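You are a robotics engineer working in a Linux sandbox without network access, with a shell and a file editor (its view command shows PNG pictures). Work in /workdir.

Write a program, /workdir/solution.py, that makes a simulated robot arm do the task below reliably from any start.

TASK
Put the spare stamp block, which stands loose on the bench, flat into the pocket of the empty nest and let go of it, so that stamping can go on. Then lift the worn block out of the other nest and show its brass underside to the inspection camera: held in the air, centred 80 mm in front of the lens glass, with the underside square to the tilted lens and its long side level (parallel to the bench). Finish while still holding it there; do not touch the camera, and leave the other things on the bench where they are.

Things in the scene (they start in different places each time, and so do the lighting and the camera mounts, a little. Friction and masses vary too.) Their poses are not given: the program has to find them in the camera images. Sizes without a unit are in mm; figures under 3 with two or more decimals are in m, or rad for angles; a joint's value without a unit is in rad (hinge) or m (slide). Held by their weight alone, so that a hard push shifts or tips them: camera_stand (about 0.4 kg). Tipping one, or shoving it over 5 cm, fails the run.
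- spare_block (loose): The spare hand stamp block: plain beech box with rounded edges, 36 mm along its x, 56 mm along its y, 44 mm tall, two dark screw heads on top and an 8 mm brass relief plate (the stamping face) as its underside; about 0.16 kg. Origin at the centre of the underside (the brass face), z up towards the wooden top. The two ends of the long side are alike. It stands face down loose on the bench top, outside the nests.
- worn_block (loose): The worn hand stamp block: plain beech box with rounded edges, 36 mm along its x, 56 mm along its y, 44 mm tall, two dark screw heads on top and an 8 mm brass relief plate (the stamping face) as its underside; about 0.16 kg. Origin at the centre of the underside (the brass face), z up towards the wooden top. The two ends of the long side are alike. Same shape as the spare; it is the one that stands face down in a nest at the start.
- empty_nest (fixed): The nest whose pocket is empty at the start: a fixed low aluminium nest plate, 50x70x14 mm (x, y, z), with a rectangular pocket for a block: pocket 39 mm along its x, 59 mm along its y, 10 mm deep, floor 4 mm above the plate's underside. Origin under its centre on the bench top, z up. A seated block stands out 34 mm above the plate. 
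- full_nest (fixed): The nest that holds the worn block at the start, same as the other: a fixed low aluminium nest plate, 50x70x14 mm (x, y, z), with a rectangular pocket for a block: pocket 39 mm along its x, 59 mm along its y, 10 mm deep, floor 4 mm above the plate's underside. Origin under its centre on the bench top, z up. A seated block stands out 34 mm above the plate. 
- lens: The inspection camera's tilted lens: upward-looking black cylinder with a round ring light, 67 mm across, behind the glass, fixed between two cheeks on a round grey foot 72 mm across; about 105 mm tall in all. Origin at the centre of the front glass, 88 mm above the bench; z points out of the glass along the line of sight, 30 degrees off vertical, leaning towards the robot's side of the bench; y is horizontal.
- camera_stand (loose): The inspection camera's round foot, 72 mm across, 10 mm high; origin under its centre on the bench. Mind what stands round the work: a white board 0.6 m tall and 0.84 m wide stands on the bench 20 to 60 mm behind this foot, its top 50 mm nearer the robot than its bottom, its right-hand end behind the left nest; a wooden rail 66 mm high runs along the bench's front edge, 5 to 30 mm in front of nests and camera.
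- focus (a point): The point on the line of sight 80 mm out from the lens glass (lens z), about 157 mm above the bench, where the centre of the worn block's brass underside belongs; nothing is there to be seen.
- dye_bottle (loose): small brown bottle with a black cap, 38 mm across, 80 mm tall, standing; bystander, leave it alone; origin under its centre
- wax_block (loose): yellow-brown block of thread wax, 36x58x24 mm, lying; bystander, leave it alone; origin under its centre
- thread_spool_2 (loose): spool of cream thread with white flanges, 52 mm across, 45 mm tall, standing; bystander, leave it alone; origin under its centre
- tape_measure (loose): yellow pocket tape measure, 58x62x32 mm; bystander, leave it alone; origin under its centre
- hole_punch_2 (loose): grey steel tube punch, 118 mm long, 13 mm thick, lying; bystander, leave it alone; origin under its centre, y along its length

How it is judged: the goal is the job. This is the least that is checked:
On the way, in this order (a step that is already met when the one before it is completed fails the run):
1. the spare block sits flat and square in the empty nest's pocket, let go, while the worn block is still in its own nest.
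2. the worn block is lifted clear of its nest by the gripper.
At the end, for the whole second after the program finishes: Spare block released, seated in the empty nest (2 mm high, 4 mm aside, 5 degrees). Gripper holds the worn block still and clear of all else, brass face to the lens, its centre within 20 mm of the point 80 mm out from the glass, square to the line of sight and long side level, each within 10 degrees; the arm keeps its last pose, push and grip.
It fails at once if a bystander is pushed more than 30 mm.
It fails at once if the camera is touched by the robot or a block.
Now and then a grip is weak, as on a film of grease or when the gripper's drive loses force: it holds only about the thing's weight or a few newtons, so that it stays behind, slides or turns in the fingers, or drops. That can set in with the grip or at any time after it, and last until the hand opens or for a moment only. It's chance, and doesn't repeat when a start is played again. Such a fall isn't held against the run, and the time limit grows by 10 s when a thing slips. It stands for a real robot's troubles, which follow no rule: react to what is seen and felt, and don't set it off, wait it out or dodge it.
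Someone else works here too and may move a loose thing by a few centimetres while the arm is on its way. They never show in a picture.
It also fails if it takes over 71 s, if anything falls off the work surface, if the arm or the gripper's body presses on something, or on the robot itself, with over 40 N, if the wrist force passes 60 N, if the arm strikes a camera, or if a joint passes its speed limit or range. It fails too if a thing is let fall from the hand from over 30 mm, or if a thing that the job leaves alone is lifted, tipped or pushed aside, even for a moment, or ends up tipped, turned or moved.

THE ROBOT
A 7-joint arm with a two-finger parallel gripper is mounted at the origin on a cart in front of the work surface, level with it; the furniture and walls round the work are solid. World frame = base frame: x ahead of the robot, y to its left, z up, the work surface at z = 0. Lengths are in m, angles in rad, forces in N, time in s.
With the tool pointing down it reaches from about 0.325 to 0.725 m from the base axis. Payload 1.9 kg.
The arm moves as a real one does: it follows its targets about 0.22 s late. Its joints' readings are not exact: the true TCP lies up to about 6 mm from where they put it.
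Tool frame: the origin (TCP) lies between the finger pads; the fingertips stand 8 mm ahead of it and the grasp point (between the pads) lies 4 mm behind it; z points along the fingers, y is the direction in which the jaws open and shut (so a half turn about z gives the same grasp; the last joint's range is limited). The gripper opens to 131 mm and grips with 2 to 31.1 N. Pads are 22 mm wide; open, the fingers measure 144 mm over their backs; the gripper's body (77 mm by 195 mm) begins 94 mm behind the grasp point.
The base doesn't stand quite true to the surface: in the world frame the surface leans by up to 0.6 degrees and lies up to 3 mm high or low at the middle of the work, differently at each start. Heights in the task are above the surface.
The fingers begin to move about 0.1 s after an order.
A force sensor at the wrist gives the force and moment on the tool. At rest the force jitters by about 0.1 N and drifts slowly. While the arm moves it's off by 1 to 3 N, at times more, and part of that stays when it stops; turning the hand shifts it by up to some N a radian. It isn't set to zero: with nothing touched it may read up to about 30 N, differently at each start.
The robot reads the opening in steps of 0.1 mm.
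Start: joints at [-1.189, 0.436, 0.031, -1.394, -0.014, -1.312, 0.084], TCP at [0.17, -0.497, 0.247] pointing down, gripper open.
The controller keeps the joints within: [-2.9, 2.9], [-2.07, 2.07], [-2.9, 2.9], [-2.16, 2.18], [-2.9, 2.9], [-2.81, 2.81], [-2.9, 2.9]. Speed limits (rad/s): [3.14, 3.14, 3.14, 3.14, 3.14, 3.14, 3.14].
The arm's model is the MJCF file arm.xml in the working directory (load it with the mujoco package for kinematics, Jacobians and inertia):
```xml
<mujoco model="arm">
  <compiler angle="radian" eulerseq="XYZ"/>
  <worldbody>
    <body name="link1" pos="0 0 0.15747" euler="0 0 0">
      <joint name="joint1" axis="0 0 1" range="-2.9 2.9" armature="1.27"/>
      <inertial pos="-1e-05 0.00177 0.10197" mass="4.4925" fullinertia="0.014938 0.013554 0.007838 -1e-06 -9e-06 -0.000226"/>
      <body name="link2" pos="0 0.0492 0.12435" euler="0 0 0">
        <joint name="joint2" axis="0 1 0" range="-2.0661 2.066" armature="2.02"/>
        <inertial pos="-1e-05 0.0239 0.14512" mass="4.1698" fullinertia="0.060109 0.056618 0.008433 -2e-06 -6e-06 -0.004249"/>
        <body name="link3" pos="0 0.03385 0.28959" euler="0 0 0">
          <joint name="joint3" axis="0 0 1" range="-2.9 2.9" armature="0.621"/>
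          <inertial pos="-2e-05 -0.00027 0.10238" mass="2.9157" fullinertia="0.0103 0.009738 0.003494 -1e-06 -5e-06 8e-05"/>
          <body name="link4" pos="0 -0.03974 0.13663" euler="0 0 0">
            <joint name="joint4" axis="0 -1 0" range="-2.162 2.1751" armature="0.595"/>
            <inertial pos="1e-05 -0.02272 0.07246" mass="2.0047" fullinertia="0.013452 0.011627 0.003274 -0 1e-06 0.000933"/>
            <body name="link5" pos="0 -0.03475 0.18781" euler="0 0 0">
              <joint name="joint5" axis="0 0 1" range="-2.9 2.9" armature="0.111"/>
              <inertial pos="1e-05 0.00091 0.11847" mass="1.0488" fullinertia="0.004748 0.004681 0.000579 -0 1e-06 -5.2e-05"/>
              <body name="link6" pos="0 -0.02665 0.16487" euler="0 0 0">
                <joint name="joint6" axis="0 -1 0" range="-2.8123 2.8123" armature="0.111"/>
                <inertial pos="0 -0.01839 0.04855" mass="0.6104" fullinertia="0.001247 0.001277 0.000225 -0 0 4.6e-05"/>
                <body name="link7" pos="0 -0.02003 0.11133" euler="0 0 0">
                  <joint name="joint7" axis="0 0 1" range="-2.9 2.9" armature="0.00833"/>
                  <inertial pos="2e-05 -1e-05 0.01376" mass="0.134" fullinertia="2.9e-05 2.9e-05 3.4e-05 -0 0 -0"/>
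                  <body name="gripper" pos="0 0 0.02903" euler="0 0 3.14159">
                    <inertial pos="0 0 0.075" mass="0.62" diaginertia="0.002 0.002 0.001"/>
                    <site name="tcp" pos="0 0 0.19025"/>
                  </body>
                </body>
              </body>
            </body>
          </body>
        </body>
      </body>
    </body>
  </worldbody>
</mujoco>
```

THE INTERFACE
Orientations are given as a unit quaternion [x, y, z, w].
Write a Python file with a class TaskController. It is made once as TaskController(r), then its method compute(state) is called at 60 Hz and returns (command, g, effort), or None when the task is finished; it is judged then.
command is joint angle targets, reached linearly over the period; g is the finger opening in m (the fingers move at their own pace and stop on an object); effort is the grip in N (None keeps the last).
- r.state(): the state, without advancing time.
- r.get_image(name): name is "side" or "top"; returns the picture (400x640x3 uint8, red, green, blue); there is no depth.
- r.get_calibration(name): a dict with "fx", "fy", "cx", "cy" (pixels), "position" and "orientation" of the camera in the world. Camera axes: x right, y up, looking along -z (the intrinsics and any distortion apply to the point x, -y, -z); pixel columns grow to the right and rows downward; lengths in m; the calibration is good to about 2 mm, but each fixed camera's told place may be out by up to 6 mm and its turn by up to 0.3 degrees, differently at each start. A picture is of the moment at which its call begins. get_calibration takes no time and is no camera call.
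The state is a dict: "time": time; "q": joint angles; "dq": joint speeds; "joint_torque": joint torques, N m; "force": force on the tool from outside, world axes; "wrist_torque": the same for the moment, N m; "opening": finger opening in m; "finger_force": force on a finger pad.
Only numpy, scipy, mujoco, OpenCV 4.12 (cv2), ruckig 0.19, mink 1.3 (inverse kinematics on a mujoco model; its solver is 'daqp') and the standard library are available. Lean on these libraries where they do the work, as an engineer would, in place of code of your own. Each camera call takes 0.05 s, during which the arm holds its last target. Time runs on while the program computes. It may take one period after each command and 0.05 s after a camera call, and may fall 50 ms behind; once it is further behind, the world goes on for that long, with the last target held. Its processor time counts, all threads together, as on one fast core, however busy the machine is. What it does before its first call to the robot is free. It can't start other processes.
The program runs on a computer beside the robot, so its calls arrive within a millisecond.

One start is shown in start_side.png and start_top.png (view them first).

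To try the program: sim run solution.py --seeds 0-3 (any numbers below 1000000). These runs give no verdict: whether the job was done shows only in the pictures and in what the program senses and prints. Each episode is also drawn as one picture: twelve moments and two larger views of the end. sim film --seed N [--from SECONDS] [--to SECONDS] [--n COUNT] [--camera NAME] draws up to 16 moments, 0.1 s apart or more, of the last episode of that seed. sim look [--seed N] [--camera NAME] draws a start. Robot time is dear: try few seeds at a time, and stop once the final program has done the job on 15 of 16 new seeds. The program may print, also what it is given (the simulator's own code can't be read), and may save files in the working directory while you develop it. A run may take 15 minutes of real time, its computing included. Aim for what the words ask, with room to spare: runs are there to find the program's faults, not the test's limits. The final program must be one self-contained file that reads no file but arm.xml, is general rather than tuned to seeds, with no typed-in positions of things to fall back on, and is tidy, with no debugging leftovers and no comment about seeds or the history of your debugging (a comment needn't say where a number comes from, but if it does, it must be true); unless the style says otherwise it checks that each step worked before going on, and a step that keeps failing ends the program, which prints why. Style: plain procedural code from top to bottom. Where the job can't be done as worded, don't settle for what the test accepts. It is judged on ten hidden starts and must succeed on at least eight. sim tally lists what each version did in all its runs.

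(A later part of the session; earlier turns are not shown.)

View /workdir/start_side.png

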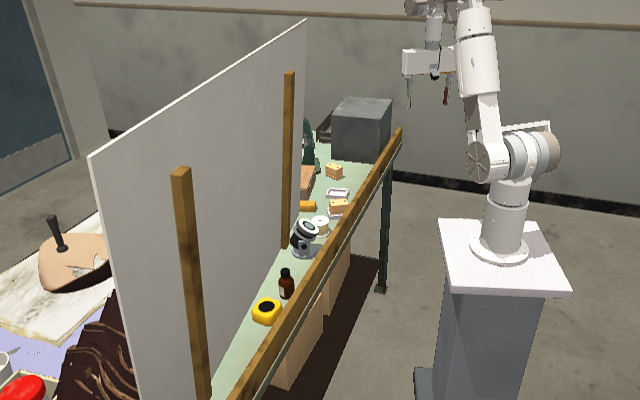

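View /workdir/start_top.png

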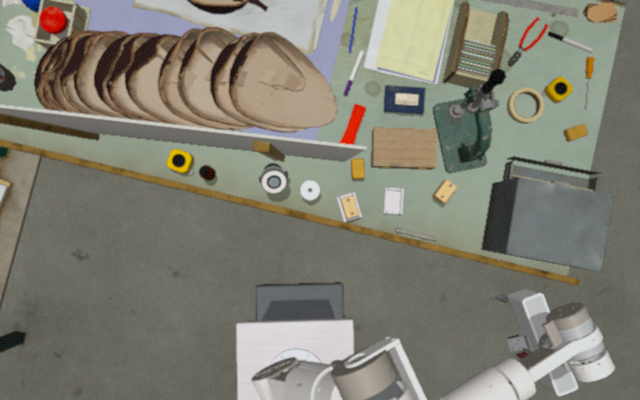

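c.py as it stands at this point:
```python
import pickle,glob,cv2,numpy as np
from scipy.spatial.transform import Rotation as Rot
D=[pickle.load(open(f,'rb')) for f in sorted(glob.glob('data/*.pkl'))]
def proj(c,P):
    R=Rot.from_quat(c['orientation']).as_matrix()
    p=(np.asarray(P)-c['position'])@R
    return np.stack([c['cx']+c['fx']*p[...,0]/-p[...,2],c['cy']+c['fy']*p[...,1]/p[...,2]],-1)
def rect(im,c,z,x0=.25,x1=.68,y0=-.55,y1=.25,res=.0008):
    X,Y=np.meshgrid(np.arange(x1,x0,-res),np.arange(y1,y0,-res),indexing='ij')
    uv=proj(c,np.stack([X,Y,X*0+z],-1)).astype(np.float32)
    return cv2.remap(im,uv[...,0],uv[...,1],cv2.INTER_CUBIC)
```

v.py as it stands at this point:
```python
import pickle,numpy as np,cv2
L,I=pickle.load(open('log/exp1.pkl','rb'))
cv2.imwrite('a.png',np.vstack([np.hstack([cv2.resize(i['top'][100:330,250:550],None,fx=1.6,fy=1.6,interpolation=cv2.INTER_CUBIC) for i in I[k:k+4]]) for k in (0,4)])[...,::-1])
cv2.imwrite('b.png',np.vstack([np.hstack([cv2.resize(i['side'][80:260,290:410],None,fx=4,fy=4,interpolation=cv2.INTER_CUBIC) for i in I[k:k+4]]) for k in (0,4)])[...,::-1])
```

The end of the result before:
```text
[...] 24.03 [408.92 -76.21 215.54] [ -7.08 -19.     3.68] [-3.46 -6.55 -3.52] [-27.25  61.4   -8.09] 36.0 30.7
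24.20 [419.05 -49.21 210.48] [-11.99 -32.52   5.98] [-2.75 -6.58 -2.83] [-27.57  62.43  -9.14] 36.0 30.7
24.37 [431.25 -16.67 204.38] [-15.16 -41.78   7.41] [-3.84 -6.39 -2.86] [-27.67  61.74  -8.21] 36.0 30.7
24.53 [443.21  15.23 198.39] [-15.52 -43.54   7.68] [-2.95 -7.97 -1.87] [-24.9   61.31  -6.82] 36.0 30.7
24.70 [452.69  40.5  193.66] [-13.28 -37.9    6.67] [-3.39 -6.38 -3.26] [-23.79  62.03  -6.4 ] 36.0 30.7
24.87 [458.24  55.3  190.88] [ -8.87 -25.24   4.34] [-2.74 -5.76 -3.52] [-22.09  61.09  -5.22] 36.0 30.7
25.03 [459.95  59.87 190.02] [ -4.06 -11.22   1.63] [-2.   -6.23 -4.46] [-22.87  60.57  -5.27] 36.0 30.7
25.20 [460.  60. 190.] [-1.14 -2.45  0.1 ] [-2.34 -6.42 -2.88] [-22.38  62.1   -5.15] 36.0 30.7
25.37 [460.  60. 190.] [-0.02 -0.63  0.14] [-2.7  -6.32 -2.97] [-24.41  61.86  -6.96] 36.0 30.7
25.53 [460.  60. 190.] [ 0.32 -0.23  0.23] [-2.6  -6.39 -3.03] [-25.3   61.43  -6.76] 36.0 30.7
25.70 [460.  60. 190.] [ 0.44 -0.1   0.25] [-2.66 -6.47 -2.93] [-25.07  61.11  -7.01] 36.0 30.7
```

```bash
cd /workdir; cat > v.py <<'E'
from c import *
np.set_printoptions(precision=2,suppress=True,linewidth=200)
out=[]
for d in D[:12]:
    im=rect(np.mean(d['top'],0).astype(np.float32),d['top_cal'],0.02,res=.002,x0=.33,x1=.65)
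    r,g,b=im.transpose(2,0,1)
    m=(g>r+4)&(g>b+4)&(g>100)
    bench=np.median(im[m],0); print(bench,m.mean())
    n=im/bench; r,g,b=n.transpose(2,0,1)
    f=[(r-b)/(r+b)*400+50,(r+b-2*g)/(r+b+2*g)*1500+80,n.min(2)*150]
    out.append(np.hstack([im]+[np.repeat(x[...,None],3,2) for x in f]).clip(0,255).astype(np.uint8))
cv2.imwrite('a.png',np.vstack(out)[...,::-1])
E
python v.py
```

View /workdir/a.png

```text
[143.67 154.5  133.65] 0.394765625
[143.91 151.89 124.35] 0.330703125
[144.93 155.29 136.92] 0.40675
[166.8  178.24 154.63] 0.416515625
[146.74 156.8  134.33] 0.36225
[143.33 154.43 136.8 ] 0.40578125
[167.03 174.92 147.86] 0.31753125
[140.25 151.25 130.69] 0.397234375
[172.83 178.87 147.41] 0.280328125
[151.27 158.65 135.41] 0.31921875
[153.57 164.41 141.57] 0.388796875
[135.84 146.38 126.84] 0.3678125
```

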